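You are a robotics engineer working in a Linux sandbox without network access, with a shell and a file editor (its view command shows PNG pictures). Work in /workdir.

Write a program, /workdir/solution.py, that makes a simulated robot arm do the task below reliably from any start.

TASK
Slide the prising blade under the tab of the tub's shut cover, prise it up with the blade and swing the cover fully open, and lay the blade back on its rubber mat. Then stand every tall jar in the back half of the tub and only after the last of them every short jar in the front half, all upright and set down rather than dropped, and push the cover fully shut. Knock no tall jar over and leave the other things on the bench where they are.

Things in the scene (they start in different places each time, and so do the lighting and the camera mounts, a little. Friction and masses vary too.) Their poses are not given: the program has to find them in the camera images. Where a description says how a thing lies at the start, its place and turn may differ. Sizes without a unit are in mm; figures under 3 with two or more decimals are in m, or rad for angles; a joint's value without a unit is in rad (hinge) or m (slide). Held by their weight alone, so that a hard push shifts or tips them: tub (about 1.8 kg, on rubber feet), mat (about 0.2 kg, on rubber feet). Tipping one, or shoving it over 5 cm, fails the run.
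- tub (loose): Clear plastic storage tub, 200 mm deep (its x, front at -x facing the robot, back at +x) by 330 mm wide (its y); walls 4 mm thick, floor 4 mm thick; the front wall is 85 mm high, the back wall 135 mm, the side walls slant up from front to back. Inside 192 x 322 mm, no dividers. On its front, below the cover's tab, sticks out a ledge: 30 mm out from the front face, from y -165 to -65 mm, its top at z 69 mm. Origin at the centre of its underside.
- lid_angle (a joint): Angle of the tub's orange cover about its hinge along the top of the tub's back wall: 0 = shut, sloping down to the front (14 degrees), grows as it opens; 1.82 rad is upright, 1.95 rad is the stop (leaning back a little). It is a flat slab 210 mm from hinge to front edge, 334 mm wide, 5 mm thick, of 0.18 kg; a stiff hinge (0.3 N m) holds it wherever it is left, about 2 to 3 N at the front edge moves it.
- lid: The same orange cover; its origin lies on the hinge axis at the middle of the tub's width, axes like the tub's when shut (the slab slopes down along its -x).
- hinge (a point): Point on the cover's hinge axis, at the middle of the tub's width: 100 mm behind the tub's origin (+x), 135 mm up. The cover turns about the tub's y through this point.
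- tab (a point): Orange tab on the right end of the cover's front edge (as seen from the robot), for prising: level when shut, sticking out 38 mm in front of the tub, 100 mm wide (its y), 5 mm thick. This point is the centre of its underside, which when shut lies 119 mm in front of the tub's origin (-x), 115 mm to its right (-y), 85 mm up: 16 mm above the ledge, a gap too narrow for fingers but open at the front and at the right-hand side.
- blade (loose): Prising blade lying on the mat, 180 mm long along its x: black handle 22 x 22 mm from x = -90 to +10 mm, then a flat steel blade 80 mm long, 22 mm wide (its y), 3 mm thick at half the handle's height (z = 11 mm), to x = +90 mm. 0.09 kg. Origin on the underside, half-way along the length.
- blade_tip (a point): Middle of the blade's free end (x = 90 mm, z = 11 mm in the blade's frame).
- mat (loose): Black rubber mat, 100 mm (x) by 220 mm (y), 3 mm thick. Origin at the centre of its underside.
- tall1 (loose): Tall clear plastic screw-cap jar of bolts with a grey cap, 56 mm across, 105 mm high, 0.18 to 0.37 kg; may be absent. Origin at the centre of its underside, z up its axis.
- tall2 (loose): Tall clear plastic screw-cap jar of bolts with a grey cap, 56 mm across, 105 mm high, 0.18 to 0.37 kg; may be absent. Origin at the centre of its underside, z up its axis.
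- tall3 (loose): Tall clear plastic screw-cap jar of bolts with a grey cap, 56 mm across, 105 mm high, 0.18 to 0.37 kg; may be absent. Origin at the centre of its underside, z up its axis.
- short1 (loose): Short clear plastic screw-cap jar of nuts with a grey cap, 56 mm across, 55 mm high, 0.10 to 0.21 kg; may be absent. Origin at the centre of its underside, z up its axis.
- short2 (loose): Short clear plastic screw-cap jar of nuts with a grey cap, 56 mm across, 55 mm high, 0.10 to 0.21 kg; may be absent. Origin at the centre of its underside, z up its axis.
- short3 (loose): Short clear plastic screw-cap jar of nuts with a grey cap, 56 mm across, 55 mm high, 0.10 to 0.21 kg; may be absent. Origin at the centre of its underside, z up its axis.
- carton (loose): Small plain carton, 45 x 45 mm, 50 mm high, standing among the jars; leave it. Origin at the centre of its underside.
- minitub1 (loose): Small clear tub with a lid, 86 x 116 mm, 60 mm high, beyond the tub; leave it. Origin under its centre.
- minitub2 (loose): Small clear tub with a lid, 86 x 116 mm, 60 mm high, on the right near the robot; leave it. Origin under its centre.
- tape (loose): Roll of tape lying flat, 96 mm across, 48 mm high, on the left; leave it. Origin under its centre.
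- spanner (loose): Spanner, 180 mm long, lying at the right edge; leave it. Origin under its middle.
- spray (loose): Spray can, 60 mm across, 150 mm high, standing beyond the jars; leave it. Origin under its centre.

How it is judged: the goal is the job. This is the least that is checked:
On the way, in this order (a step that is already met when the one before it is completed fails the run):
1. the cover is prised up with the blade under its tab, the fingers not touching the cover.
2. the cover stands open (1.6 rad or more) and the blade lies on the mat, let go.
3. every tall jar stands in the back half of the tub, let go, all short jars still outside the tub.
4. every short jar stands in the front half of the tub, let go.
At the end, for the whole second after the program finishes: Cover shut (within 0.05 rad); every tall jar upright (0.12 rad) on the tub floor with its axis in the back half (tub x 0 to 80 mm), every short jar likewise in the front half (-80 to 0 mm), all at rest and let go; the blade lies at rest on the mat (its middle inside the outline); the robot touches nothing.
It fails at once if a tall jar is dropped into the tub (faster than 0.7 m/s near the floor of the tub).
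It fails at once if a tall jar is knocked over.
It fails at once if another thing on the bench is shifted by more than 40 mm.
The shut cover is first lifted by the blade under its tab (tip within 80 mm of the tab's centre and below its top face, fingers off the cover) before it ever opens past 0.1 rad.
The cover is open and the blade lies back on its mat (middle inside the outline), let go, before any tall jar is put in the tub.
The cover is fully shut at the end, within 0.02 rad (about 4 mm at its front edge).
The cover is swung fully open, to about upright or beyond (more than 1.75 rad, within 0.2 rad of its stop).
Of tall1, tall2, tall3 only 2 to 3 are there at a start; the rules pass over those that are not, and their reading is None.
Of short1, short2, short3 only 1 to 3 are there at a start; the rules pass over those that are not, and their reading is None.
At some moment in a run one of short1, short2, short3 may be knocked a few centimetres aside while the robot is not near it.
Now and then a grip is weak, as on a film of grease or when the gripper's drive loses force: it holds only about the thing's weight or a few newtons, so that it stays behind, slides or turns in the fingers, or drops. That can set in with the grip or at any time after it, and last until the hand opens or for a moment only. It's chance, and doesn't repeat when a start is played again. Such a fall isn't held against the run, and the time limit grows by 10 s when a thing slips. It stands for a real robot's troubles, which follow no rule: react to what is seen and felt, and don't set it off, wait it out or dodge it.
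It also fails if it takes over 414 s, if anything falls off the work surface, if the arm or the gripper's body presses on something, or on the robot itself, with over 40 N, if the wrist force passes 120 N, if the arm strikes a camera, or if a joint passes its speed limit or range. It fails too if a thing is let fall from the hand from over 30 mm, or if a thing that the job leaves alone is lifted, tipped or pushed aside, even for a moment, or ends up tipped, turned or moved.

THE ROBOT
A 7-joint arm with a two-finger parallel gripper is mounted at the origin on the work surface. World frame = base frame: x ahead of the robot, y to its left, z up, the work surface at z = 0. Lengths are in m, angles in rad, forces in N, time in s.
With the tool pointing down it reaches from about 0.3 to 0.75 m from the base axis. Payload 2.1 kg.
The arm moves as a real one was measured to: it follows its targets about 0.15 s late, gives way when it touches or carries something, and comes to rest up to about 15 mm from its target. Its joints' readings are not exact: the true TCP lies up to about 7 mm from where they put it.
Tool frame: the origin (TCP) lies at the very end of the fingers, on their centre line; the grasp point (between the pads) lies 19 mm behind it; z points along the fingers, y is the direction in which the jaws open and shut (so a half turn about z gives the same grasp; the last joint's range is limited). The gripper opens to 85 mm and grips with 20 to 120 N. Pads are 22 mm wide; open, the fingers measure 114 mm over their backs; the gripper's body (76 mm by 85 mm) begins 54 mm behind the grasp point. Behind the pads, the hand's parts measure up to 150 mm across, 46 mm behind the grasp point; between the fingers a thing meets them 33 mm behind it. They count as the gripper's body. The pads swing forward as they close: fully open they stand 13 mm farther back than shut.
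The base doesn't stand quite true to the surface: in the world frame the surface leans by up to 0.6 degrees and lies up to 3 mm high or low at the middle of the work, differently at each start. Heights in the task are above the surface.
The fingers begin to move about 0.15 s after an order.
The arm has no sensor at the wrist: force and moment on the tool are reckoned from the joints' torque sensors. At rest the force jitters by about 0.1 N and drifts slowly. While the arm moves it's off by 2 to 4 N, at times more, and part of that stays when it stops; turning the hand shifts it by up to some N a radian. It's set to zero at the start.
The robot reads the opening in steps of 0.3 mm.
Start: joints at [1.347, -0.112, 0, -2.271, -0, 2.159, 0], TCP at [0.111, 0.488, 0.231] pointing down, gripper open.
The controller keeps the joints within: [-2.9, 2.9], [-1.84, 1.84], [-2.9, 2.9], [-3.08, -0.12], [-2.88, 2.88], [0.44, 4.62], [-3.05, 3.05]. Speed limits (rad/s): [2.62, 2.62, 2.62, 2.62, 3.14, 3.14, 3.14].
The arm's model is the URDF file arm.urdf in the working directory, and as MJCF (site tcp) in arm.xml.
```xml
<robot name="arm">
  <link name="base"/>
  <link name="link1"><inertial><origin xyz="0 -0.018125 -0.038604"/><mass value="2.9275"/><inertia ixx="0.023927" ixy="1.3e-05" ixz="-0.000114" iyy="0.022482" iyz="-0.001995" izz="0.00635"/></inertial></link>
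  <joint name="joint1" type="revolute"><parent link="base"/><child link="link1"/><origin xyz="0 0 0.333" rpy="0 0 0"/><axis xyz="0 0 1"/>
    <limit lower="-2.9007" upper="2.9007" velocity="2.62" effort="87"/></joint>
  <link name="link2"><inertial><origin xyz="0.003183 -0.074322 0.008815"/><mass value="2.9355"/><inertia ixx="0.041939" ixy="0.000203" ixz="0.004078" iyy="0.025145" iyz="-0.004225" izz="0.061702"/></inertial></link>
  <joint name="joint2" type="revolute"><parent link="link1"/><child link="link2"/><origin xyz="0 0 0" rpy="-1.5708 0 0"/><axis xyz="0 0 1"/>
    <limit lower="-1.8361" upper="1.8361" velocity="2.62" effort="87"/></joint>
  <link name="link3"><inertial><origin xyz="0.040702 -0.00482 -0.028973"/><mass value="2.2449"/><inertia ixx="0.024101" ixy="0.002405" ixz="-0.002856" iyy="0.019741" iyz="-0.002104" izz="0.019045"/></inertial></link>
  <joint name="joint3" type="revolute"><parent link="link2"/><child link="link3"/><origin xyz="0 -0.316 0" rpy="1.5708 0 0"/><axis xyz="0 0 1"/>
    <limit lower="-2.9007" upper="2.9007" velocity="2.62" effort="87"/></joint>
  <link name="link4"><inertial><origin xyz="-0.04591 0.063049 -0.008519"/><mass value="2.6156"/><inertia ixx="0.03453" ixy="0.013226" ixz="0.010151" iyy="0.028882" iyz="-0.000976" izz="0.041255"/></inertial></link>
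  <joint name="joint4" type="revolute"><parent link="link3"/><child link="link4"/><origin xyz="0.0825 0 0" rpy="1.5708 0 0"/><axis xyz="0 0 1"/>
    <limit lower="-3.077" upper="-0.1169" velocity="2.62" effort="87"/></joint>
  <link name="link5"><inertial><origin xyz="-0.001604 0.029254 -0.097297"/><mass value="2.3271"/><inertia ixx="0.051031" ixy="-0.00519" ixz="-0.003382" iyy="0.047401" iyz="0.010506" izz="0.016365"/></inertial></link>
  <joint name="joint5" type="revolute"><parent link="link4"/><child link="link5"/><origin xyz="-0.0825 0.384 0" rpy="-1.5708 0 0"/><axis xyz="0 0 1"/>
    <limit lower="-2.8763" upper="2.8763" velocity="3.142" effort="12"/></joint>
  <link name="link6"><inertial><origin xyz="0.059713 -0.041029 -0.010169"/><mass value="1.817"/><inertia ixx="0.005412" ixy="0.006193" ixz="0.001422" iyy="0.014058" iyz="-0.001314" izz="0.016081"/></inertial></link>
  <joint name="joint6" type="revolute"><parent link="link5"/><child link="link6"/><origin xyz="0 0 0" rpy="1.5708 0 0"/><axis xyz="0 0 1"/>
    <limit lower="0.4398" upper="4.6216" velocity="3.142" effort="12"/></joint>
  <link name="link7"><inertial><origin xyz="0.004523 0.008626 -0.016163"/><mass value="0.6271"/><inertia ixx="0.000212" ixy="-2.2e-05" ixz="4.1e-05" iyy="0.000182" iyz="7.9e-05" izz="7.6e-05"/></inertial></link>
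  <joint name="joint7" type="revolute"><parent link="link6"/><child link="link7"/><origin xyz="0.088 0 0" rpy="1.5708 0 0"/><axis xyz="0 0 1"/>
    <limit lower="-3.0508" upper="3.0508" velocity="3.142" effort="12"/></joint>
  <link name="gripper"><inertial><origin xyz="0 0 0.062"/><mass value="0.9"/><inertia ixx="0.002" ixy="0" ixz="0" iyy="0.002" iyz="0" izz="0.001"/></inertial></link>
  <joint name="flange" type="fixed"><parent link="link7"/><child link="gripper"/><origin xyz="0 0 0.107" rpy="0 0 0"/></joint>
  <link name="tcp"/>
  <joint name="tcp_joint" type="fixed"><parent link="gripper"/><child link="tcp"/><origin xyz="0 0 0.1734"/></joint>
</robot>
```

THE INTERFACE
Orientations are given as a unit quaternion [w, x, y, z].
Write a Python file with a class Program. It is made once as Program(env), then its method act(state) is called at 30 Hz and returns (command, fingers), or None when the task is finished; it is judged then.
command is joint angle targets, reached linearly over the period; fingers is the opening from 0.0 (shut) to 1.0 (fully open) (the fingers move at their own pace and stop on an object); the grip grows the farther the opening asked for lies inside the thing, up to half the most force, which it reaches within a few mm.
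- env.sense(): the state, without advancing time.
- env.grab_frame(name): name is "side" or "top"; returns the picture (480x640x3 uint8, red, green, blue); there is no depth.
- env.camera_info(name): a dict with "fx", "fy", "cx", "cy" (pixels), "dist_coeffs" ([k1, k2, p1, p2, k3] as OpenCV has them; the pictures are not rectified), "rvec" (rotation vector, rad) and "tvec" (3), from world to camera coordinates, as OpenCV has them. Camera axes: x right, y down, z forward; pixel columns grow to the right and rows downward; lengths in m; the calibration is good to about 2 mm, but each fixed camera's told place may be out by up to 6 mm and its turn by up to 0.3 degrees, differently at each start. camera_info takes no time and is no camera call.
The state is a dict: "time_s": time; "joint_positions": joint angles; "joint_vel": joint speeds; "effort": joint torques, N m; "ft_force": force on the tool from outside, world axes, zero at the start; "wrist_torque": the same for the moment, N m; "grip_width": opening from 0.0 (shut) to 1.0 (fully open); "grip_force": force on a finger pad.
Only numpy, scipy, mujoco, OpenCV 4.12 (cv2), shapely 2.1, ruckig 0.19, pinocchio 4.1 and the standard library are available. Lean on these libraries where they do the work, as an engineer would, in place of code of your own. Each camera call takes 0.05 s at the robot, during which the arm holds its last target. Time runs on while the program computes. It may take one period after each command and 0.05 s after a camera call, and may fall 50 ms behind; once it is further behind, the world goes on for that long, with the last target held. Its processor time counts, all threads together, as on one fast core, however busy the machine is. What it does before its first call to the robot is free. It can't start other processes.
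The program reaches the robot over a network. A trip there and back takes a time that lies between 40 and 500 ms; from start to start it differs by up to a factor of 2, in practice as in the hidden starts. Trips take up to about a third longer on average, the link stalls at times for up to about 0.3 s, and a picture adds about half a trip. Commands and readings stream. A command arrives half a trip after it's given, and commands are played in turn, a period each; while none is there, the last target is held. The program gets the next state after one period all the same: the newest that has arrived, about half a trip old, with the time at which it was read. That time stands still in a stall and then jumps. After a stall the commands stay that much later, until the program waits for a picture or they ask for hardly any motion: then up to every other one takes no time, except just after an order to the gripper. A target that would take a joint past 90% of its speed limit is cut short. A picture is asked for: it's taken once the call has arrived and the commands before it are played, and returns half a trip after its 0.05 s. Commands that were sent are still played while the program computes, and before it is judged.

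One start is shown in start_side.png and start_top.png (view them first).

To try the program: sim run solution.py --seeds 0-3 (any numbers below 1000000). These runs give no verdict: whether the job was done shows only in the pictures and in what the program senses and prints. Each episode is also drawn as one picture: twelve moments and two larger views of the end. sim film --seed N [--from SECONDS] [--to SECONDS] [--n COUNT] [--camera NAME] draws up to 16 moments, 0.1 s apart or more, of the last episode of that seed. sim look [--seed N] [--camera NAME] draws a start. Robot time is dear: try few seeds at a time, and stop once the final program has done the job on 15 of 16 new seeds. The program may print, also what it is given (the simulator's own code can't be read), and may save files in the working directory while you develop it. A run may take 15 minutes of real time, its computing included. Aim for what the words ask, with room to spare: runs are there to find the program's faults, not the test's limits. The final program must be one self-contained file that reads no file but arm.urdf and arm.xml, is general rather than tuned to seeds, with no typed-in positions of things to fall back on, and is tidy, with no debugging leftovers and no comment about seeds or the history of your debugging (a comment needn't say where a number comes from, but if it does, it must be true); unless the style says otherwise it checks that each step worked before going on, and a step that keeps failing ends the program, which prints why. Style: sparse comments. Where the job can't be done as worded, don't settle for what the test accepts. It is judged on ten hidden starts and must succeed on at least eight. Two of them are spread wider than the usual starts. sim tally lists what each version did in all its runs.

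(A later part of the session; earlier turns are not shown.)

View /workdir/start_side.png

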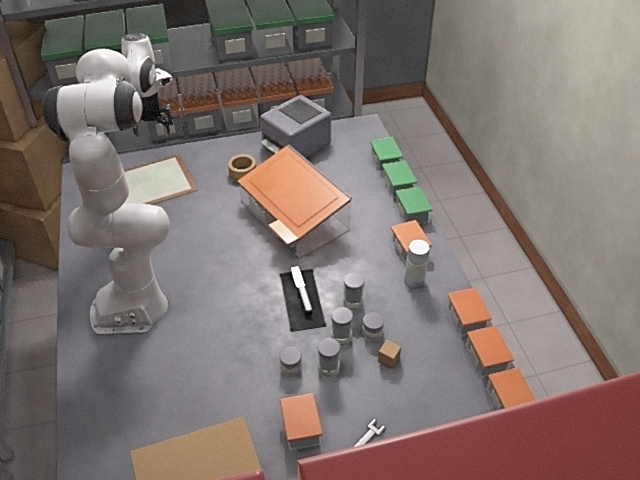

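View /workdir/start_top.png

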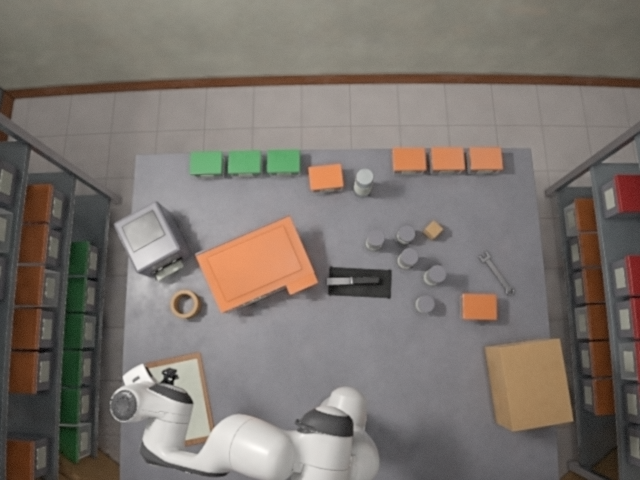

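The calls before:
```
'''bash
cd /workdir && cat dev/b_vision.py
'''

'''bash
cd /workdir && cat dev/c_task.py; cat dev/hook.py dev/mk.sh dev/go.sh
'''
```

```text


def box(x, y, z):
    return np.array([[a, b, c] for a in x for b in y for c in z])


def placed(points, frame):
    """Points of a thing standing at frame = (x, y, z, yaw), in the world."""
    c, s = np.cos(frame[3]), np.sin(frame[3])
    return np.asarray(points) @ np.array([[c, s, 0], [-s, c, 0], [0, 0, 1]]) + frame[:3]


def local(points, frame):
    return placed(np.asarray(points) - frame[:3], np.array([0, 0, 0, -frame[3]]))


def swung(points, angle):
    """Points of the shut cover, in the tub's frame, once the cover is opened by angle."""
    return Rotation.from_euler("y", angle).apply(np.asarray(points) - HINGE) + HINGE


def cover_parts(tub, angle):
    slab = swung(box([-0.21, 0], [-0.167, 0.167], [0, 0.005]) + HINGE, angle - COVER_SLOPE)
    tab = swung(box([-0.138, -0.1], [-0.165, -0.065], [0.085, 0.09]), angle)
    return [placed(slab, tub), placed(tab, tub)]


def sample(image, pixels):
    rows = pixels.reshape(len(pixels), -1, 2).astype(np.float32)
    values = cv2.remap(image, rows, None, cv2.INTER_LINEAR, borderMode=cv2.BORDER_REPLICATE)
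    return values.reshape(pixels.shape[:-1] + image.shape[2:])


class Camera:
    def __init__(self, info, plainness):
        self.plainness = plainness
        self.matrix = np.array([[info["fx"], 0, info["cx"]], [0, info["fy"], info["cy"]], [0, 0, 1]])
        self.maps = cv2.initUndistortRectifyMap(self.matrix, np.array(info["dist_coeffs"]), None, self.matrix,
                                                (640, 480), cv2.CV_32FC1)
        self.told_rotation = Rotation.from_rotvec(info["rvec"]).as_matrix()
        self.told_centre = -self.told_rotation.T @ info["tvec"]
        self.correct(np.zeros(6))

    def correct(self, change):
        self.centre = self.told_centre + change[:3]
        self.rotation = cv2.Rodrigues(change[3:])[0] @ self.told_rotation

    def project(self, points):
        h = (points - self.centre) @ (self.matrix @ self.rotation).T
        return h[..., :2] / h[..., 2:]

    def slide(self, point, z):
        """The point at height z that is seen in line with the given one."""
        return self.centre + (point - self.centre) * (z - self.centre[2]) / (point[..., 2:] - self.centre[2])

    def outline(self, parts):
        hulls = [shapely.multipoints(self.project(part)).convex_hull for part in parts]
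        whole = shapely.union_all(hulls)
        if whole.geom_type != "Polygon":
            whole = whole.convex_hull
        return shapely.geometry.polygon.orient(shapely.Polygon(whole.exterior))


class View:
    """An undistorted picture and its feature channels."""

    def __init__(self, camera, frames):
        self.camera = camera
        mean = np.mean(frames, axis=0, dtype=np.float32)
        self.rgb = cv2.remap(mean, *camera.maps, cv2.INTER_CUBIC, borderMode=cv2.BORDER_REPLICATE).clip(0)

    @cached_property
    def grey(self):
        return self.rgb.mean(axis=2)

    @cached_property
    def log(self):
        return cv2.GaussianBlur(np.log(self.rgb + 10), (0, 0), 0.5)

    @cached_property
    def orange(self):
        chroma = self.rgb[..., 0] - self.rgb[..., 2]
        return chroma / np.median(self.grey[140:330, 180:440])

    @cached_property
    def colour(self):
        return np.ptp(self.rgb, axis=2) / (self.rgb.max(axis=2) + 15)

    @cached_property
    def edges(self):
        """Edge direction as a doubled-angle unit vector, fading out for faint edges, and the edge strength."""
        gx, gy = (cv2.Sobel(self.log, -1, *order, scale=1 / 8) for order in ((1, 0), (0, 1)))
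        xx, yy, xy = (gx * gx).mean(axis=2), (gy * gy).mean(axis=2), (gx * gy).mean(axis=2)
        norm = xx + yy + 0.007 ** 2
        return (xx - yy) / norm, 2 * xy / norm, np.sqrt(xx + yy)

    def alignment(self, curves):
        """How well the picture's edges follow each of the world polylines (..., points, 3), per segment, -1 to 1."""
        pixels = self.camera.project(curves)
        middle, step = (pixels[..., 1:, :] + pixels[..., :-1, :]) / 2, np.diff(pixels, axis=-2)
        angle = 2 * np.arctan2(step[..., 1], step[..., 0])
        return -sample(self.edges[0], middle) * np.cos(angle) - sample(self.edges[1], middle) * np.sin(angle)

    def plan(self, image, z, cell):
        """The image redrawn on the level plane at height z: columns along x, rows along y."""
        c = self.camera
        warp = c.matrix @ c.rotation @ np.c_[np.eye(3)[:, :2] * cell, np.r_[BENCH[0], z] - c.centre]
        size = tuple(int(n) for n in (BENCH[1] - BENCH[0]) / cell)
        return cv2.warpPerspective(image, warp, size, flags=cv2.INTER_CUBIC | cv2.WARP_INVERSE_MAP,
                                   borderMode=cv2.BORDER_REPLICATE)


def rim(outline, spacing):
    """Points along an outline with their outward normals, leaving out the corners."""
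    corners = np.array(outline.exterior.coords)
    points, normals = [], []
    for a, b in zip(corners, corners[1:]):
        length = np.linalg.norm(b - a)
        if length > 2.5:
            along = (b - a) / length
            for s in np.linspace(0, length, int(length / spacing) + 3)[1:-1]:
                points.append(a + s * along)
                normals.append([along[1], -along[0]])
    return np.array(points), np.array(normals)


def find_edges(image, points, normals, reach, contrast):
    """Where the image falls most steeply along each normal, for those where it clearly does."""
    steps = np.arange(-reach, reach + 0.1, 0.25)
    probes = points[:, None] + steps[:, None] * normals[:, None]
    fall = sample(image, probes - normals[:, None]) - sample(image, probes + normals[:, None])
    peak = fall.max(axis=1)
    near = np.abs(steps - steps[fall.argmax(axis=1), None]) < 1.6
    weights = np.maximum(fall - 0.5 * peak[:, None], 0) * near + 1e-9
    shift = weights @ steps / weights.sum(axis=1)
    return (points + shift[:, None] * normals)[peak > contrast]


def outside(outline, pixels):
    distance = shapely.distance(outline.exterior, shapely.points(pixels))
    return np.where(shapely.contains_xy(outline, *pixels.T), -distance, distance)


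def fit_outline(images, parts, guess, spread, contrast, reaches=(5, 2.5)):
    """Fit parts(parameters) to the edges of a bright shape in [(camera, image)]; also the share of edge found."""
    x = np.array(guess, float)
    for reach in reaches:
        rims = [rim(camera.outline(parts(x)), 4) for camera, _ in images]
        edges = [find_edges(image, *r, reach, contrast) for (_, image), r in zip(images, rims)]

        def misfit(v):
            shape = parts(v)
            return np.concatenate([outside(camera.outline(shape), e) for (camera, _), e in zip(images, edges)])

        x = least_squares(lambda v: np.r_[misfit(v), (v - guess) / spread], x, loss="soft_l1", f_scale=0.5,
                          x_scale=spread, ftol=1e-4, max_nfev=15).x
    return x, np.sum(np.abs(misfit(x)) < 1) / sum(len(r[0]) for r in rims)


def best_match(image, cell, yaws, patches):
    """The (x, y, yaw) with the greatest weighted sum of the image's means over [(shape, weight)]."""
    half = int(max(shapely.hausdorff_distance(shapely.Point(0, 0), shape) for shape, _ in patches) / cell) + 1
    y, x = np.mgrid[-half:half + 1, -half:half + 1] * cell
    kernel = np.zeros(x.shape, np.float32)
    for shape, weight in patches:
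        inside = shapely.contains_xy(shape, x, y)
        kernel += weight * inside / inside.sum()
    found = []
    for yaw in yaws:
        turned = cv2.warpAffine(kernel, cv2.getRotationMatrix2D((half, half), -np.degrees(yaw), 1), kernel.shape)
        _, score, _, at = cv2.minMaxLoc(cv2.filter2D(image, -1, turned, borderType=cv2.BORDER_CONSTANT))
        found.append((score, *(BENCH[0] + cell * np.array(at)), yaw))
    return max(found)


def find_tub(top, floor):
    shape = shapely.box(-0.104, -0.167, 0.1, 0.167) | shapely.box(-0.138, -0.165, -0.1, -0.065)
    mask = (top.plan(top.orange, 0.11, 0.005) > 0.4).astype(np.float32)
    score, x, y, yaw = best_match(mask, 0.005, np.arange(-1.2, 1.4, 0.05), [(shape, 1), (shape.buffer(0.02) - shape, -1)])
    if score < 0.5:
        raise Failure("the tub is not to be seen")
    return fit_outline([(top.camera, top.orange)], lambda v: cover_parts(v, 0), [x, y, floor, yaw], LEVEL_SPREAD, 0.12)[0]


def find_cover(views, tub):
    """The tub's frame and the cover's angle, given about where the tub stands."""
    images = [(view.camera, view.orange) for view in views]

    def contrast(angle):
        rims = [rim(camera.outline(cover_parts(tub, angle)), 4) for camera, _ in images]
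        return sum(np.tanh(3 * (sample(image, p - 2 * n) - sample(image, p + 2 * n))).mean()
                   for (_, image), (p, n) in zip(images, rims))

    guess = np.r_[tub, max(np.arange(0, 1.97, 0.04), key=contrast)]
    fit, found = fit_outline(images, lambda v: cover_parts(v[:4], v[4]), guess, [0.001, 0.001, 1e-4, 0.003, 0.1], 0.12)
    if found < 0.3:
        raise Failure("the cover is not to be seen")
    return fit[:4], fit[4]


def find_mat(top, floor):
    shape = shapely.box(-0.05, -0.11, 0.05, 0.11)
    dark = -top.grey / np.median(top.plan(top.grey, 0, 0.02))
    bands = [(shape - shape.buffer(-0.014), 1), (shape.buffer(0.014) - shape, -1)]
    score, x, y, yaw = best_match(top.plan(dark, 0, 0.004).clip(-0.9, -0.4) + 0.65, 0.004, np.arange(0, np.pi, 0.06), bands)
    if score < 0.18:
        raise Failure("the mat is not to be seen")
    sheet = box([-0.05, 0.05], [-0.11, 0.11], [0, 0.003])
    return fit_outline([(top.camera, dark)], lambda v: [placed(sheet, v)], [x, y, floor, yaw], LEVEL_SPREAD, 0.1)[0]


def solid(points, level=np.max):
    return shapely.multipoints(points[:, :2]).convex_hull, level(points[:, 2])


def footprint(frame, x, y):
    return solid(placed(box(x, y, [0]), frame))[0]


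def plan_mask(shape, cell):
    x, y = (low + cell * np.arange(int((high - low) / cell)) for low, high in BENCH.T)
    return shapely.contains_xy(shape, *np.meshgrid(x, y))


def find_blade_on_mat(top, mat):
    """The blade's frame, from its bright steel on the dark mat, or None."""
    cell, z = 0.003, mat[2] + MAT_THICKNESS
    plan = top.plan(top.grey, z + 0.012, cell)
    on_mat = plan_mask(footprint(mat, [-0.044, 0.044], [-0.104, 0.104]), cell)
    dark, bright = np.percentile(plan[on_mat], [50, 98])
    if bright - dark < 0.15 * np.median(plan):
        return None
    image = (np.clip((plan - dark) / (bright - dark), 0, 1) - 0.5) * on_mat
    steel, handle = shapely.box(0.008, -0.011, 0.09, 0.011), shapely.box(-0.09, -0.011, 0.004, 0.011)
    patches = [(steel, 1), (steel.buffer(0.012) - steel.buffer(0.002), -1), (handle, -0.4)]
    score, x, y, yaw = best_match(image.astype(np.float32), cell, np.arange(-np.pi, np.pi, 0.06), patches)
    if score < 0.45:
        return None
    shifts = np.arange(-0.05, 0.05, 0.001)
    behind, ahead = (sample(top.grey, top.camera.project(placed(
        shifts[:, None, None] * [1, 0, 0] + box(np.linspace(*span, 6), [-0.004, 0.004], [0.02]), np.array([x, y, z, yaw]))))
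        .mean(axis=1) for span in ((-0.01, 0.001), (0.003, 0.014)))
    rise = (ahead - behind) / (behind + 20)
    blade = np.r_[np.array([x, y, z]) + shifts[rise.argmax()] * heading(yaw), yaw]
    flat = box([0.008, 0.09], [-0.011, 0.011], [0.0125])

    def frame(v):
        return blade + np.r_[v[0] * heading(yaw + np.pi / 2), v[1]]

    fit = fit_outline([(top.camera, top.grey / (bright - dark))], lambda v: [placed(flat, frame(v))], [0, 0],
                      [0.003, 0.05], 0.25, (2.5, 1.5))[0]
    return frame(fit)


def find_clutter(top, tub):
    """Outlines of the coloured things beside the shut tub: the carton, the tape and the small tubs."""
    cell, z = 0.004, tub[2] + 0.05
    cover = shapely.union_all([solid(top.camera.slide(part, z))[0] for part in cover_parts(tub, 0)])
    mask = (top.plan(top.colour, z, cell) > 0.27) & ~plan_mask(cover.buffer(0.008), cell)
    mask = cv2.morphologyEx(np.uint8(mask), cv2.MORPH_OPEN, np.ones((3, 3)))
    contours = cv2.findContours(mask, cv2.RETR_EXTERNAL, cv2.CHAIN_APPROX_SIMPLE)[0]
    return [shapely.Polygon(BENCH[0] + cell * c[:, 0]).buffer(0.004) for c in contours if cv2.contourArea(c) > 40]


def finger_rim(camera, tcp, rotation):
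    """Points and normals of the shut fingers' outline, where the gripper's body does not hide it."""
    pads = np.r_[box([-0.007, 0.007], [-0.01, 0.01], [-0.0045]), box([-0.005, 0.005], [-0.016, 0.016], [-0.043])]
    profile = [(0, -0.046), (0.029, -0.046), (0.0605, -0.0855), (0.0565, -0.092), (0, -0.097)]
    links = [np.array([[x, side * y, z] for y, z in profile for x in (-0.0105, 0.0105)]) for side in (1, -1)]
    body = box([-0.04, 0.04], [-0.045, 0.045], [-0.085, -0.17])
    points, normals = rim(camera.outline([tcp + part @ rotation.T for part in (pads, *links)]), 0.8)
    keep = ~shapely.contains_xy(camera.outline([tcp + body @ rotation.T]), *points.T)
    return points[keep], normals[keep]


def finger_contrast(view, points, normals, shifts):
    at = shifts[:, None] + points
    around, within = (sample(view.rgb[..., 0], at + side * normals) for side in (1, -1))
    return np.tanh(2 * (around - within) / (around + 15)).mean(axis=1)


def grid(reach, step):
    steps = np.arange(-reach, reach + step / 2, step)
    return np.stack(np.meshgrid(steps, steps), axis=-1).reshape(-1, 2)


def sight_fingers(kin, shots):
    """[(camera, joints, pixel of the TCP)] from one camera's [(view, joints)] of the shut fingers."""
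    rims = [finger_rim(view.camera, *kin.fk(q)) for view, q in shots]
    shifts = grid(9, 1)
    common = shifts[np.argmax(sum(finger_contrast(view, *r, shifts) for (view, _), r in zip(shots, rims)))]
    sightings = []
    for (view, q), r in zip(shots, rims):
        shift = common
        for reach, step in ((2.5, 0.5), (0.4, 0.1)):
            shifts = shift + grid(reach, step)
            scores = finger_contrast(view, *r, shifts)
            shift = shifts[scores.argmax()]
        if scores.max() > 0.25:
            sightings.append((view.camera, q, view.camera.project(kin.fk(q)[0]) + shift))
    return sightings


def calibrate(kin, cameras, sightings):
    """Correct the cameras and the joints' offsets to fit [(camera, joints, pixel)]; returns each miss in pixels."""
    spread = np.r_[np.tile([0.0035] * 3 + [0.003] * 3, len(cameras)), [0.0025] * 7]

    def misses(x):
        for camera, change in zip(cameras, x[:-7].reshape(-1, 6)):
            camera.correct(change)
        kin.offset = JOINT_OFFSETS + x[-7:]
        return np.array([camera.project(kin.fk(q)[0]) - pixel for camera, q, pixel in sightings])

    def residuals(x):
        miss = misses(x).ravel() / 0.4
        return np.r_[miss / (1 + (miss / 2) ** 2) ** 0.3, x / spread]

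    return np.linalg.norm(misses(least_squares(residuals, 0 * spread, x_scale=spread).x), axis=1)


def arc(centres, radius, start=0.0, stop=2 * np.pi, count=33):
    angles = np.linspace(start, stop, count)
    return np.asarray(centres)[..., None, :] + radius * np.c_[np.cos(angles), np.sin(angles), 0 * angles]


def cap_candidates(view, z, least):
    """Points at height z that are seen in line with a plain grey disc of a cap's size."""
    cell = 0.002
    log = cv2.GaussianBlur(np.log(view.plan(view.rgb, z, cell).clip(0) + 10), (0, 0), 1.0)
    gx, gy = (cv2.Sobel(log, -1, *order, scale=1 / 8) for order in ((1, 0), (0, 1)))
    xx, yy, xy = (gx * gx).mean(axis=2), (gy * gy).mean(axis=2), (gx * gy).mean(axis=2)
    norm = xx + yy + 0.004 ** 2
    y, x = np.mgrid[-18:19, -18:19]
    radius, angle = np.hypot(x, y), 2 * np.arctan2(y, x)
    ring = np.exp(-(radius - JAR_RADIUS / cell) ** 2)
    ring /= ring.sum()
    disc = (radius < 9) / np.sum(radius < 9)
    score = cv2.filter2D((xx - yy) / norm, -1, ring * np.cos(angle)) + cv2.filter2D(2 * xy / norm, -1, ring * np.sin(angle))
    score -= 30 * np.maximum(cv2.filter2D(np.sqrt(xx + yy), -1, disc) - 0.006, 0)
    score -= cv2.filter2D(view.plan(view.colour, z, cell), -1, disc) > 0.25
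    rows, columns = np.nonzero((score == cv2.dilate(score, np.ones((7, 7)))) & (score > least))
    return np.c_[BENCH[0] + cell * np.c_[columns, rows], np.full(len(rows), z)]


def cap_likeness(view, centres):
    """High where a plain disc of a cap's size ends in a crisp round edge; coloured things count as hiding it."""
    def ring(image, radius):
        return sample(image, view.camera.project(arc(centres, radius, np.pi / 24, 47 * np.pi / 24, 24)))

    def change(a, b):
        return np.sqrt(np.mean((a - b) ** 2, axis=-1))

    core, inner, edge, outer, beyond = (ring(view.log, r) for r in (0.014, 0.021, JAR_RADIUS, 0.031, 0.035))
    step = np.maximum(change(outer, inner), change(edge, inner))
    crisp = step / (step + 0.04 + 0.5 * change(beyond, outer)) * view.alignment(arc(centres, JAR_RADIUS, count=25))
    wave = np.exp(2j * np.pi * np.arange(24) / 24)[:, None]
    shading = 2 * (wave * np.mean((inner - core) / wave, axis=-2, keepdims=True)).real
    plain = np.minimum(change(inner, core + 0.8 * shading), 0.08) * view.camera.plainness
    return np.mean((1.5 * crisp - plain) * (ring(view.colour, 0.026) < 0.3), axis=-1)


def centre_caps(view, centres, searches):
    for reach, step in searches:
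        tried = centres[:, None] + np.pad(grid(reach, step), ((0, 0), (0, 1)))
        scores = cap_likeness(view, tried)
        centres = tried[np.arange(len(tried)), scores.argmax(axis=1)]
    return centres, scores.max(axis=1)


def jar_cues(view, caps, height):
    """Evidence in one picture for a jar of this height under each cap."""
    toward = (view.camera.centre - caps) * [1, 1, 0]
    toward /= np.linalg.norm(toward, axis=1, keepdims=True)
    axes = np.stack([toward, np.cross(UP, toward), np.broadcast_to(UP, toward.shape)], axis=1)

    def world(curve):
        return (caps - height * UP)[:, None] + curve @ axes

    def near(z, half=1.1):
        return arc(z * UP, JAR_RADIUS, -half, half, 9)

    def along(*curves):
        return view.alignment(np.stack([world(curve) for curve in curves], axis=1)).mean(axis=(1, 2))

    def tone(curve):
        return sample(view.log[..., 1], view.camera.project(world(curve))).mean(axis=1)

    def visible(curve):
        return np.mean(sample(view.colour, view.camera.project(world(curve))) < 0.25, axis=1)

    cap, neck, label = tone(arc(height * UP, 0.012)), tone(near(0.5 * height + 0.016, 0.5)), tone(near(0.024, 0.7))
    upper = np.array([np.ones(len(caps)),
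                      along(near(height)),
                      along(*(arc(height * UP, r, 0.8, 2.35, 9) for r in (JAR_RADIUS, -JAR_RADIUS))),
                      np.abs(cap - tone(arc(height * UP, 0.08))),
                      np.tanh(6 * (cap - neck))])
    lower = np.array([np.ones(len(caps)),
                      along(near(0.01), near(-0.003)),
                      along(near(-0.03)),
                      along(*(np.linspace([0, y, 0.037], [0, y, height - 0.005], 5) for y in (-0.025, 0.025))),
                      np.maximum(label - cap - 0.35, 0),
                      np.tanh(6 * (label - neck)),
                      np.tanh(6 * (label - tone(near(0.003, 0.7))))])
    return np.c_[cap_likeness(view, caps), upper.T * visible(arc(height * UP, 0.02))[:, None], lower.T * visible(near(0.02))[:, None]]


@dataclass
class Jar:
    base: np.ndarray
    height: float
    score: float
    lead: float = 0.0

    def matches(self, other):
        return self.height == other.height and np.linalg.norm((self.base - other.base)[:2]) < 0.012


def find_jars(top, side, floor, hints=()):
    """Upright jars, the surest first, with their lead over the other height; and the spray can's foot or None.

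    hints are jars whose score is added to that of any like them at the same place.
    """
    rays = cap_candidates(top, floor + 0.08, 0.27)
    guesses = []
    for height, weights in JAR_WEIGHTS.items():
        caps = np.r_[top.camera.slide(rays, floor + height), cap_candidates(side, floor + height, 0.45)]
        caps, likeness = centre_caps(top, caps[np.hypot(*caps.T[:2]) < 0.95], [(0.006, 0.002), (0.001, 0.0005)])
        coloured = [np.median(sample(top.colour, top.camera.project(arc(caps, r))), axis=1) > 0.22 for r in (0.01, 0.04)]
        caps = caps[(likeness > 0.13) & ~np.any(coloured, axis=0)]
        if len(caps):
            cues = np.c_[jar_cues(top, caps, height), jar_cues(side, centre_caps(side, caps, [(0.004, 0.002)])[0], height)]
            guesses += [Jar(cap - height * UP, height, score) for cap, score in zip(caps, cues @ np.ravel(weights))]
    for jar in guesses:
        jar.score += sum(hint.score for hint in hints if hint.matches(jar))
    guesses.sort(key=lambda jar: -jar.score)

    lids, likeness = centre_caps(top, top.camera.slide(rays, floor + SPRAY_HEIGHT), [(0.004, 0.002)])
    likeness += centre_caps(side, lids, [(0.004, 0.002)])[1]
    likeness += sample(top.log[..., 1], top.camera.project(lids)) - np.median(top.plan(top.log[..., 1], floor, 0.02))
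    spray = lids[likeness.argmax()] - SPRAY_HEIGHT * UP if likeness.max() > 1 else None

    jars = []
    for jar in guesses:
        near = [other.base for other in jars] + [spray] * (spray is not None)
        if jar.score > -4 and np.hypot(*jar.base[:2]) < 0.82 and all(np.linalg.norm(jar.base - p) > 0.054 for p in near):
            rivals = [g.score for g in guesses if g.height != jar.height and np.linalg.norm(g.base - jar.base) < 0.04]
            jar.lead = jar.score - max(rivals, default=-20)
            jars.append(jar)
    return jars, spray
```

```text


def hand_parts(hand, opening):
    """[(outline from above, lowest height)] for the parts of the hand and wrist."""
    back = pad_setback(opening)
    parts = [box([-0.038, 0.038], [-0.043, 0.043], [-0.073, -0.17]),
             box([-0.018, 0.018], [-0.075, 0.075], [-0.063, -0.1]),
             np.r_[arc(-0.17 * UP, 0.05, count=9), arc(-0.38 * UP, 0.06, count=9)],
             placed(box([0, 0.095], [-0.035, 0.035], [-0.19, -0.25]), np.array([0, 0, 0, np.pi / 4]))]
    for side in (1, -1):
        parts.append(box([-0.011, 0.011], side * (opening / 2 + np.array([0, 0.0145])), [-back, -back - 0.04]))
        parts.append(box([-0.018, 0.018], side * (opening / 2 + np.array([0, 0.032])), [-back - 0.04, -0.07]))
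    rotation = hand_rotation(*hand[3:])
    return [solid(hand[:3] + part @ rotation.T, np.min) for part in parts]


def pad_setback(opening):
    return 0.013 * (opening / MAX_OPENING) ** 2.3


def clearance(parts, obstacles):
    """Least gap, sideways or upwards, between parts that come straight down and [(outline, top)]."""
    (shapes, lows), (others, tops) = zip(*parts), zip(*obstacles)
    apart = shapely.distance(np.array(shapes)[:, None], np.array(others))
    return np.maximum(apart, np.array(lows)[:, None] - tops).min()


def blade_parts(frame):
    return [solid(placed(box([-0.09, 0.01], [-0.011, 0.011], [0, 0.022]), frame), np.min),
            solid(placed(box([0.01, 0.09], [-0.011, 0.011], [0.0095]), frame), np.min)]


def tub_solids(tub, angle):
    """[(outline, top)] of the walls, the ledge and the cover, the sloping ones in steps."""
    walls = [box([-0.1, -0.096], [-0.165, 0.165], [0.085]), box([0.096, 0.1], [-0.165, 0.165], [0.135]),
             box([-0.13, -0.1], [-0.165, -0.065], [0.069])]
    walls += [box([x, x + 0.025], [y, y + 0.004], [0.116 + x / 4]) for x in np.arange(-0.1, 0.09, 0.025) for y in (-0.165, 0.161)]
    slab, tab = cover_parts(tub, angle)
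    cuts = np.linspace(slab[:4], slab[4:], 5)
    return [solid(part) for part in [*(placed(wall, tub) for wall in walls), tab, *map(np.vstack, zip(cuts, cuts[1:]))]]


def nearest_yaw(yaw, p):
    """The same direction, within half a turn of the arm's own at p."""
    return azimuth(p) + wrap(yaw - azimuth(p))


@dataclass
class BladeGrip:
    along: float
    turn: float
    tilt: float
    height: float = 0.001

    def hand(self, blade):
        """The hand's pose for the held blade to lie at this frame."""
        yaw = blade[3] + self.turn
        p = placed([self.along, 0, self.height], blade) + 0.01 * np.sin(self.tilt) * heading(yaw)
        return pose(p, nearest_yaw(yaw, p), self.tilt)


class Program:
    def __init__(self, env):
        self.env = env
        self.cameras = {"top": Camera(env.camera_info("top"), 17), "side": Camera(env.camera_info("side"), 8)}
        self.robot = None
        self.steps = self.job()
        self.floor = 0.0
        self.angle = 0.0
        self.jars = []
        self.hints = []
        self.counts = {TALL: 2, SHORT: 1}

    def act(self, state):
        self.robot = self.robot or Robot(state)
        self.robot.observe(state)
        try:
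            next(self.steps)
        except StopIteration:
            return None
        except Failure as reason:
            print(f"Stopped: {reason}.")
            return None
        return self.robot.command()

    def job(self):
        self.robot.opening = 0.0
        self.shoot(3, 2)
        yield from self.calibrate()
        self.survey()
        yield from self.feel_bench()
        self.survey()
        self.note_jars()
        yield from self.open_cover()
        yield from self.load(TALL)
        yield from self.load(SHORT)
        yield from self.shut_cover()

    # Looking

    def view(self, name, count=1):
        return View(self.cameras[name], [self.env.grab_frame(name) for _ in range(count)])

    def shoot(self, top=2, side=1):
        self.top, self.side = self.view("top", top), self.view("side", side)

    def calibrate(self):
        """Show the shut fingers to the cameras, to bring their frames and the arm's into line."""
        robot = self.robot
        shots = {"top": [], "side": []}
        for reach, turn, twist, tilt, names in STANCES:
            yield from robot.swing(pose(reach * heading(turn) + 0.22 * UP, turn + twist, tilt))
            if names:
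                yield from robot.halt()
                for name in names:
                    shots[name].append((self.view(name), np.array(self.env.sense()["joint_positions"])))
        sightings = [s for name in shots for s in sight_fingers(robot.kin, shots[name])]
        misses = calibrate(robot.kin, list(self.cameras.values()), sightings)
        for name, camera in self.cameras.items():
            if sum(s[0] is camera and miss < 1.2 for s, miss in zip(sightings, misses)) < 2:
                raise Failure(f"the {name} camera does not show the fingers where the arm has them")
        robot.hand[:3] = robot.kin.fk(robot.ref)[0]

    def survey(self):
        self.tub = find_tub(self.top, self.floor)
        self.mat = find_mat(self.top, self.floor)
        self.clutter = find_clutter(self.top, self.tub)
        self.blade = find_blade_on_mat(self.top, self.mat)
        self.shut_reading = find_cover([self.top, self.side], self.tub)[1]
        self.jars, self.spray = find_jars(self.top, self.side, self.floor)

    def look(self):
        """Draw the arm back out of the cameras' way and find the cover and the jars afresh."""
        robot = self.robot
        yield from robot.rise(CARRY_HEIGHT)
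        yield from robot.line(HOME, 0.4)
        yield from robot.wait(0.2)
        self.shoot()
        self.tub, self.angle = find_cover([self.top, self.side], self.tub)
        self.jars = find_jars(self.top, self.side, self.floor, self.hints)[0]
        self.note_jars()

    def note_jars(self):
        """Count the jars that are clearly seen, and remember them for pictures that show them less well."""
        for height in self.counts:
            clear = [jar for jar in self.jars if jar.height == height and jar.score > 3][:3]
            self.counts[height] = max(self.counts[height], len(clear))
            self.hints += [Jar(jar.base, height, 3) for jar in clear if not any(jar.matches(h) for h in self.hints)]

    def in_tub(self, p):
        return (np.abs(local(p, self.tub)[:2]) < [0.1, 0.165]).all()

    def things(self, without=None):
        """[(outline, top)] of the jars and the other loose things."""
        found = [(outline, self.floor + 0.062) for outline in self.clutter]
        found += [(shapely.Point(jar.base[:2]).buffer(JAR_RADIUS), jar.base[2] + jar.height) for jar in self.jars
                  if jar is not without and jar.score > 0]
        if self.spray is not None:
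            found.append((shapely.Point(self.spray[:2]).buffer(0.033), self.floor + SPRAY_HEIGHT))
        return found

    def obstacles(self, without=None):
        return self.things(without) + tub_solids(self.tub, self.angle)

    def best(self, options, merit, hands, what):
        """The option of greatest merit whose hand poses can all be reached."""
        for option in sorted(options, key=merit, reverse=True):
            if all(self.robot.kin.reaches(hand) for hand in hands(option)):
                return option
        raise Failure(f"there is no way to reach {what}")

    def hover(self, hand, above, until=None):
        """Travel to over a pose, come down to just above it and settle; True if until() cut it short."""
        robot = self.robot
        height = max(CARRY_HEIGHT, hand[2] + above)
        if (yield from robot.rise(height, until=until)) or (yield from robot.line(raised(hand, robot.hand[2]), 0.35, until)):
            return True
        yield from robot.wait(0.2)
        if (yield from robot.line(raised(hand, hand[2] + above), 0.15, until)):
            return True
        yield from robot.settle()
        return False

    def feel_bench(self):
        robot = self.robot
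        obstacles = self.obstacles() + [(footprint(self.mat, [-0.05, 0.05], [-0.11, 0.11]), 0.025)]
        spots = [pose(placed([x, y, 0], self.tub), self.tub[3]) for x in (-0.17, -0.2) for y in (-0.04, 0, 0.04, 0.08)]
        spot = self.best(spots, lambda h: min(clearance(hand_parts(h, 0), obstacles), 0.025) - 0.02 * local(h[:3], self.tub)[1],
                         lambda h: [h], "the bench in front of the tub")
        yield from self.hover(spot, 0.022)
        if not (yield from robot.lower(-0.025, 0.014)) or abs(robot.touched[2]) > 0.012:
            raise Failure("the bench is not felt where it should be")
        self.floor = robot.touched[2]
        yield from robot.rise(CARRY_HEIGHT)

    # The cover and the blade

    def prising_frame(self, slant, angle, x=-0.114, z=0.0835):
        """The blade's frame when the leading corner of its tip is at (x, z) of the cover, opened by angle."""
        corner = placed(swung([x, -0.112, z], angle), self.tub)
        yaw = self.tub[3] + slant
        return np.r_[corner - placed([0.09, -0.011 * (slant > 0), 0.011], np.array([0, 0, 0, yaw])), yaw]

    def plan_prising(self):
        obstacles, things = self.obstacles(), self.things()

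        def grasp_room(grip):
            return min(clearance(hand_parts(grip.hand(self.blade), BLADE_OPENING), obstacles), 0.015)

        def merit(option):
            grip, slant = option
            frame = self.prising_frame(slant, self.angle, -0.165)
            hand = grip.hand(frame)
            room = clearance(hand_parts(hand, HANDLE) + blade_parts(frame), things)
            twist = max(abs(h[3] - azimuth(h)) for h in (hand, grip.hand(self.blade)))
            return (3 * rooms[id(grip)] + min(room, 0.03) + min(np.hypot(*hand[:2]), 0.32) / 4 - 0.02 * abs(grip.tilt)
                    - 0.1 * abs(grip.along + 0.025) - 0.002 * abs(slant - 0.5) - 0.01 * max(twist - 2.2, 0) - 0.001 * twist)

        def hands(option):
            grip, slant = option
            return [grip.hand(frame) for frame in (self.blade, self.prising_frame(slant, 0, -0.165), self.prising_frame(slant, OPEN_ANGLE))]

        grips = [BladeGrip(along, turn, tilt) for along in (-0.012, -0.025, -0.04, -0.055) for turn in (0, np.pi) for tilt in (0, -0.25, 0.25)]
        rooms = {id(grip): grasp_room(grip) for grip in grips}
        return self.best([(grip, slant) for grip in grips for slant in (0, 0.25, 0.5, 0.75, 1.0)], merit, hands, "the blade and the tab")

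    def blade_lost(self):
        return not self.robot.grips(HANDLE)

    def blade_slipping(self):
        return self.blade_lost() or not self.robot.firm

    def take_blade(self, grip):
        robot = self.robot
        robot.opening = BLADE_OPENING
        hand = grip.hand(self.blade)
        yield from self.hover(hand, 0.03)
        if not (yield from robot.lower(hand[2] - 0.025, 0.016)) or robot.touched[2] > hand[2] + 0.01:
            return False
        under = robot.touched[2] + pad_setback(BLADE_OPENING) - 0.011 * abs(np.sin(grip.tilt))
        robot.trimming = True
        yield from robot.line(raised(hand, robot.touched[2] + 0.005), 0.03)
        yield from robot.wait(0.5)
        held = yield from robot.grasp(HANDLE)
        grip.height = robot.tcp[2] - under
        return held

    def insert_blade(self, grip, slant):
        """Slide the tip in under the tab, a little lower or higher if it is blocked; True once it is in."""
        robot = self.robot
        gap = 0.077 if self.angle < 0.1 else 0.066
        for offset in (0, -0.004, 0.004):
            start, end = (grip.hand(self.prising_frame(slant, self.angle, x, gap + offset)) for x in (-0.162, -0.114))
            if offset == 0:
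                if (yield from self.hover(start, 0.06, self.blade_slipping)) or (yield from robot.lower(start[2], 0.05, 6)):
                    return False
            yield from robot.line(start, 0.05)
            yield from robot.settle(0.0015)
            blocked = robot.felt(5.5, -heading(self.tub[3]))
            stopped = yield from robot.line(end, 0.02, lambda: blocked() or self.blade_slipping())
            yield from robot.wait(0.5)
            if not self.blade_slipping() and (not (stopped or blocked()) or np.linalg.norm(robot.tcp - end[:3]) < 0.008):
                return True
            yield from robot.line(start, 0.05)
            if self.blade_slipping():
                break
        return False

    def prise(self, grip, slant):
        """Lead the tip round the hinge, as long as the cover is felt on it and nothing jams."""
        robot = self.robot
        jammed = robot.felt(11)
        lifted = min(self.angle + 0.2, OPEN_ANGLE)
        for angles, speed in ((np.linspace(self.angle, lifted, 6), 0.035), (np.linspace(lifted, OPEN_ANGLE, 40), 0.08)):
            path = [grip.hand(self.prising_frame(slant, angle)) for angle in angles]
            if (yield from robot.follow(path, speed, lambda: jammed() or self.blade_slipping())):
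                break
        yield from robot.wait(0.8)
        yield from robot.line(robot.hand - np.r_[0.06 * heading(robot.hand[3] - grip.turn), 0, 0], 0.12)

    def lay_blade(self, grip):
        robot = self.robot
        obstacles = self.obstacles() + tub_solids(self.tub, OPEN_ANGLE)
        frames = [np.r_[placed([x, y, MAT_THICKNESS], self.mat), self.mat[3] + yaw] for yaw in (np.pi / 2, -np.pi / 2)
                  for x in (0, -0.02, 0.02) for y in (0, -0.015, 0.015)]

        def merit(frame):
            hand = grip.hand(frame)
            return (min(clearance(hand_parts(hand, BLADE_OPENING) + blade_parts(frame), obstacles), 0.02)
                    - 0.05 * np.linalg.norm((frame - self.mat)[:2]) - 0.002 * abs(hand[3] - robot.hand[3]))

        frame = self.best(frames, merit, lambda frame: [grip.hand(frame)], "the mat")
        hand, length = grip.hand(frame), 0.09 - grip.along
        if not self.blade_lost():
            yield from robot.rise(0.26)
        if self.blade_lost() or (yield from self.hover(hand, length + 0.015, self.blade_lost)):
            return
        if not (yield from robot.lower(hand[2] + 0.018, 0.045)):
            yield from robot.lower(hand[2] - 0.015, 0.016, 4.5)
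        if robot.touched[2] > hand[2] + 0.01 and not self.blade_lost():
            yield from self.level_blade(hand, heading(frame[3]), length)
        yield from robot.jaws(BLADE_OPENING)

    def level_blade(self, hand, forward, length):
        """The blade has turned tip down in the fingers: stand its tip on the mat and let it pivot flat."""
        robot = self.robot
        droop = np.arcsin(min((robot.touched[2] - hand[2]) / length, 0.99))
        path = [hand + np.r_[length * ((1 - np.cos(a)) * forward + np.sin(a) * UP), 0, 0] for a in np.linspace(droop, 0.05, 15)]
        yield from robot.rise(robot.hand[2] + 0.015, 0.05)
        yield from robot.line(raised(path[0], robot.hand[2]), 0.08)
        yield from robot.line(path[0], 0.02)
        yield from robot.jaws(HANDLE - 0.001)
        yield from robot.follow(path, 0.03, robot.felt(18))
        yield from robot.wait(0.5)
        yield from robot.lower(hand[2] - 0.01, 0.016, 6)

    def open_cover(self):
        for _ in range(4):
            if self.blade is None:
                raise Failure("the blade is not to be seen")
            grip, slant = self.plan_prising()
            if (yield from self.take_blade(grip)):
                if self.angle < 1.8 and (yield from self.insert_blade(grip, slant)):
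                    yield from self.prise(grip, slant)
                yield from self.lay_blade(grip)
            else:
                yield from self.robot.jaws(BLADE_OPENING)
            yield from self.look()
            self.blade = find_blade_on_mat(self.top, self.mat)
            if self.angle > 1.8 and self.blade is not None:
                return
        raise Failure("the cover could not be opened and the blade laid back")

    # The jars

    def jar_hand(self, base, height, yaw):
        tilt = TALL_TILT * (height == TALL)
        depth = 0.036 if height == TALL else 0.031
        p = base + (height - depth) * UP + 0.018 * np.sin(tilt) * heading(yaw)
        return pose(p, nearest_yaw(yaw, p), tilt)

    def jar_lost(self):
        return not self.robot.grips(2 * JAR_RADIUS)

    def take_jar(self, jar):
        robot = self.robot
        obstacles = self.obstacles(jar)

        def merit(option):
            hand, opening = option
            room = min(clearance(hand_parts(hand, opening), obstacles), (opening - 2 * JAR_RADIUS) / 2 + 0.003, 0.014)
            return room - 0.001 * abs(hand[3] - azimuth(hand))

        options = [(self.jar_hand(jar.base, jar.height, azimuth(jar.base) + turn), opening)
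                   for turn in np.arange(-1.65, 1.7, 0.15) for opening in (0.066, 0.072, 0.08)]
        hand, opening = self.best(options, merit, lambda option: [option[0]], "a jar")
        robot.opening = opening
        self.hints = [hint for hint in self.hints if not hint.matches(jar)]
        yield from self.hover(hand, 0.045)
        if not (yield from robot.lower(hand[2], 0.035, 6)):
            if (yield from robot.grasp(2 * JAR_RADIUS)):
                return True
            if robot.width < 0.046:
                self.hints.append(Jar(jar.base, jar.height, -30))
        yield from robot.jaws(opening)
        yield from robot.rise(robot.hand[2] + 0.04, 0.06)
        return False

    def free_slot(self, jar):
        """The hand's pose for standing this jar in its half: in a row of three, or else wherever there is most room."""
        obstacles = self.obstacles(jar)
        row, spare = (0.048, (0.04, 0.06)) if jar.height == TALL else (-0.045, (-0.025, -0.055))
        side = 0.08 if self.counts[jar.height] == 3 else 0.074
        spots = [(row, y, 0, bonus) for y, bonus in ((side, 0.003), (-side, 0.002), (0, 0.001))]
        spots += [(x, y, turn, 0) for x in (row, *spare) for y in np.arange(-0.11, 0.111, 0.01) for turn in (0, -0.6, 0.6)]

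        def hand(spot):
            return self.jar_hand(placed([*spot[:2], TUB_FLOOR], self.tub), jar.height, self.tub[3] + spot[2])

        def merit(spot):
            body = (shapely.Point(placed([*spot[:2], 0], self.tub)[:2]).buffer(JAR_RADIUS), self.floor)
            room = clearance(hand_parts(hand(spot), RELEASE_OPENING) + [body], obstacles)
            return room if room < 0.003 else 1 + spot[3] + min(room, 0.015) / 100

        return hand(self.best(spots, merit, lambda spot: [hand(spot)], "a place in the tub"))

    def stand_jar(self, height, hand):
        robot = self.robot
        level, start = hand[2] + 0.145, robot.hand
        if (yield from robot.rise(level, 0.15, lambda: self.jar_lost() or not robot.firm)):
            if not self.jar_lost():
                yield from self.set_down(start)
            return
        x, y, _ = local(robot.hand[:3], self.tub)
        route = [raised(hand, level)]
        if x > 0 and y < -0.165:
            route.insert(0, pose(placed([0, min(y, -0.27), level - self.tub[2]], self.tub), *hand[3:]))
        for waypoint in route:
            if (yield from robot.line(waypoint, 0.22, self.jar_lost)):
                return
        yield from robot.settle(0.005)
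        if self.jar_lost() or (yield from robot.line(raised(hand, hand[2] + height + 0.01), 0.1, self.jar_lost)):
            return
        yield from robot.settle()
        if not self.jar_lost():
            yield from self.set_down(hand)

    def set_down(self, hand):
        robot = self.robot
        if not (yield from robot.lower(hand[2] + 0.018, 0.045, 6, self.jar_lost)) and not self.jar_lost():
            yield from robot.lower(hand[2] - 0.02, 0.016, 5, self.jar_lost)
        yield from robot.jaws(RELEASE_OPENING, 0.03)
        yield from robot.rise(robot.hand[2] + 0.045, 0.06)

    def stowed(self, jar):
        x = local(jar.base, self.tub)[0]
        return self.in_tub(jar.base) and (0.033 < x if jar.height == TALL else x < -0.008)

    def next_jar(self, height):
        """The next jar to fetch; last among the tall ones comes any that might be one, to be tried by feel."""
        seen = [jar for jar in self.jars if jar.height == height][:3]
        seen = [jar for rank, jar in enumerate(seen) if jar.score > 0.5 or rank < self.counts[height]]
        waiting = [jar for jar in seen if not self.stowed(jar)]
        if waiting:
            return max(waiting, key=lambda jar: (self.in_tub(jar.base), jar.score))
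        if len(seen) < self.counts[height]:
            raise Failure("a jar is no longer to be seen")
        for jar in self.jars:
            if height == TALL and len(seen) < 3 and jar.height == SHORT and jar.score > 0.5 and jar.lead < 6:
                jar.base = self.top.camera.slide(jar.base + SHORT * UP, self.floor + TALL) - TALL * UP
                jar.height = TALL
                return jar
        return None

    def load(self, height):
        for _ in range(8):
            jar = self.next_jar(height)
            if jar is None:
                return
            slot = self.free_slot(jar)
            if (yield from self.take_jar(jar)):
                yield from self.stand_jar(height, slot)
            yield from self.look()
        raise Failure("the jars could not all be stood in the tub")

    def shut_cover(self):
        robot = self.robot

        def push(angle, tilt):
            corner = placed(swung(HINGE + [-0.18, 0, 0.005], angle - COVER_SLOPE), self.tub)
            yaw = azimuth(self.tub)
            return pose(corner + 0.011 * hand_rotation(yaw, tilt)[:, 0], yaw, tilt)

        def entry(tilt):
            behind = push(self.angle + 0.12 + 0.17 * np.tan(tilt), tilt)
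            return [behind - np.r_[0.07 * hand_rotation(*behind[3:])[:, 2], 0, 0], behind]

        for _ in range(3):
            robot.opening = 0.0
            tilt = self.best((0.25, 0.4, 0.55, 0.7, 0.85), lambda t: -t, entry, "behind the cover")
            above, behind = entry(tilt)
            yield from robot.rise(above[2] + 0.02, 0.3)
            yield from robot.line(raised(above, robot.hand[2]), 0.3)
            yield from robot.line(above)
            yield from robot.wait(0.3)
            yield from robot.line(behind, 0.08)
            yield from robot.wait(0.3)
            angles = np.linspace(self.angle + 0.12 + 0.17 * np.tan(tilt), 0.12, 40)
            path = [push(a, np.interp(a, [0.6, 1.6], [0.25, tilt])) for a in angles]
            if not (yield from robot.follow(path, 0.09, robot.felt(12))):
                yield from robot.wait(0.6)
                yield from robot.lower(push(0, 0.25)[2] - 0.025, 0.016, 8)
            yield from self.look()
            if self.angle - self.shut_reading < 0.02:
                return
        raise Failure("the cover does not shut")


import pickle as _pk, time as _tm
np.set_printoptions(precision=3,suppress=True,linewidth=200)
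_P=Program
class Program(_P):
    def __init__(s,env):
        super().__init__(env);s.log=[];s.shots=[];s.tag='';s.info={n:env.camera_info(n) for n in('top','side')}
        s.name='data/r_%d.pkl'%int(abs(s.info['top']['tvec'][1])*1e7);print(s.name)
    def act(s,st):
        try:c=super().act(st)
        except Exception:
            import traceback;print(traceback.format_exc());c=None
        s.log.append((st,s.robot.hand.copy(),s.robot.tcp,s.robot.opening,s.tag))
        r=s.robot;w=(r.opening<r.width-.008 and r.width>.015 and len(s.log)>25 and s.log[-25][3]==r.opening and not r.firm, r.opening>.005 and r.opening<.05 and abs(r.width-r.opening)<.002 and s.tag in('stand_jar','prise','insert_blade','lay_blade') and r.opening!=.046)
        if w!=getattr(s,'w',(False,False)):s.p('** weak/lost',w,s.tag,_mm(r.tcp),round(st['grip_force'],1))
        s.w=w
        if c is None:
            print('END %.0f'%st['time_s'])
            _pk.dump(dict(log=s.log,shots=s.shots,info=s.info,cams={n:(c.centre,c.rotation) for n,c in s.cameras.items()},off=s.robot.kin.offset,
              **{k:getattr(s,k,None) for k in('tub','mat','floor')}),open(s.name,'wb'))
        return c
    def view(s,name,count=1):
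        fr=[s.env.grab_frame(name) for _ in range(count)];st=s.env.sense()
        s.shots.append((name,st['time_s'],s.tag,np.array(st['joint_positions']),fr));return View(s.cameras[name],fr)
    def p(s,*a):print('%.0f'%s.robot.state['time_s'],*a)
    def js(s):return ' '.join('%s%s(%.0f,%.0f)%.0f'%('T' if j.height>.1 else 'S','in' if s.in_tub(j.base) else '',*((local(j.base,s.tub) if s.in_tub(j.base) else j.base)[:2]*1e3),j.score) for j in s.jars)
def _wrap(n,after):
    f=getattr(_P,n,None)
    if f is None:return
    def g(s,*a,**k):
        old=s.tag;s.tag=n;r=yield from f(s,*a,**k);s.tag=old;s.p(n,r if r is not None else '',after(s,*a));return r
    setattr(Program,n,g)
_mm=lambda v:np.round(np.array(v)*1e3,1)
_wrap('calibrate',lambda s:(_mm(s.robot.kin.offset),_M[0]))
_wrap('feel_bench',lambda s:(_mm(s.floor),s.tub,s.js()))
_wrap('take_blade',lambda s,g:(g,_mm(s.robot.touched[2]),_mm(s.robot.width)))
_wrap('prise',lambda s,g,sl:sl)
_wrap('lay_blade',lambda s,*a:_mm(s.robot.touched[2]))
_wrap('take_jar',lambda s,j,*a:(_mm(s.robot.width),round(s.robot.state['grip_force'])))
_wrap('stand_jar',lambda s,h,hand:(_mm(local(hand[:3],s.tub)),_mm(s.robot.touched[2]-hand[2])))
_wrap('look',lambda s,*a:('%.3f'%s.angle,s.js()))
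_wrap('shut_cover',lambda s:(_mm(s.robot.touched[2]-s.floor),round(s.shut_reading,3)))
for _n in('right_jar','insert_blade','level_blade','recover_blade','feel_height'):_wrap(_n,lambda s,*a:'')
_M=[0];_c=calibrate
def calibrate(*a):
    _M[0]=m=_c(*a);return m
cd /workdir; python - <<'P'
m=open('dev/a_motion.py').read();i=m.index('\n\nclass Failure')
s=m[:i]+open('dev/consts.py').read()+m[i:]+open('dev/b_vision.py').read()+open('dev/c_task.py').read()
open('solution.py','w').write(s);open('dev/lib.py','w').write(s);open('dev/run.py','w').write(s+open('dev/hook.py').read())
P
cd /workdir; sh dev/mk.sh; sim run dev/run.py --seeds $1 > /tmp/o_$1; awk '/^seed [0-9]+:/{s=$2; sub(":","",s)} /data\/r_/{print "mv "$1" data/run"s".pkl"}' /tmp/o_$1 | sh; sed 's/np.float64//g; s/array//g' /tmp/o_$1
```

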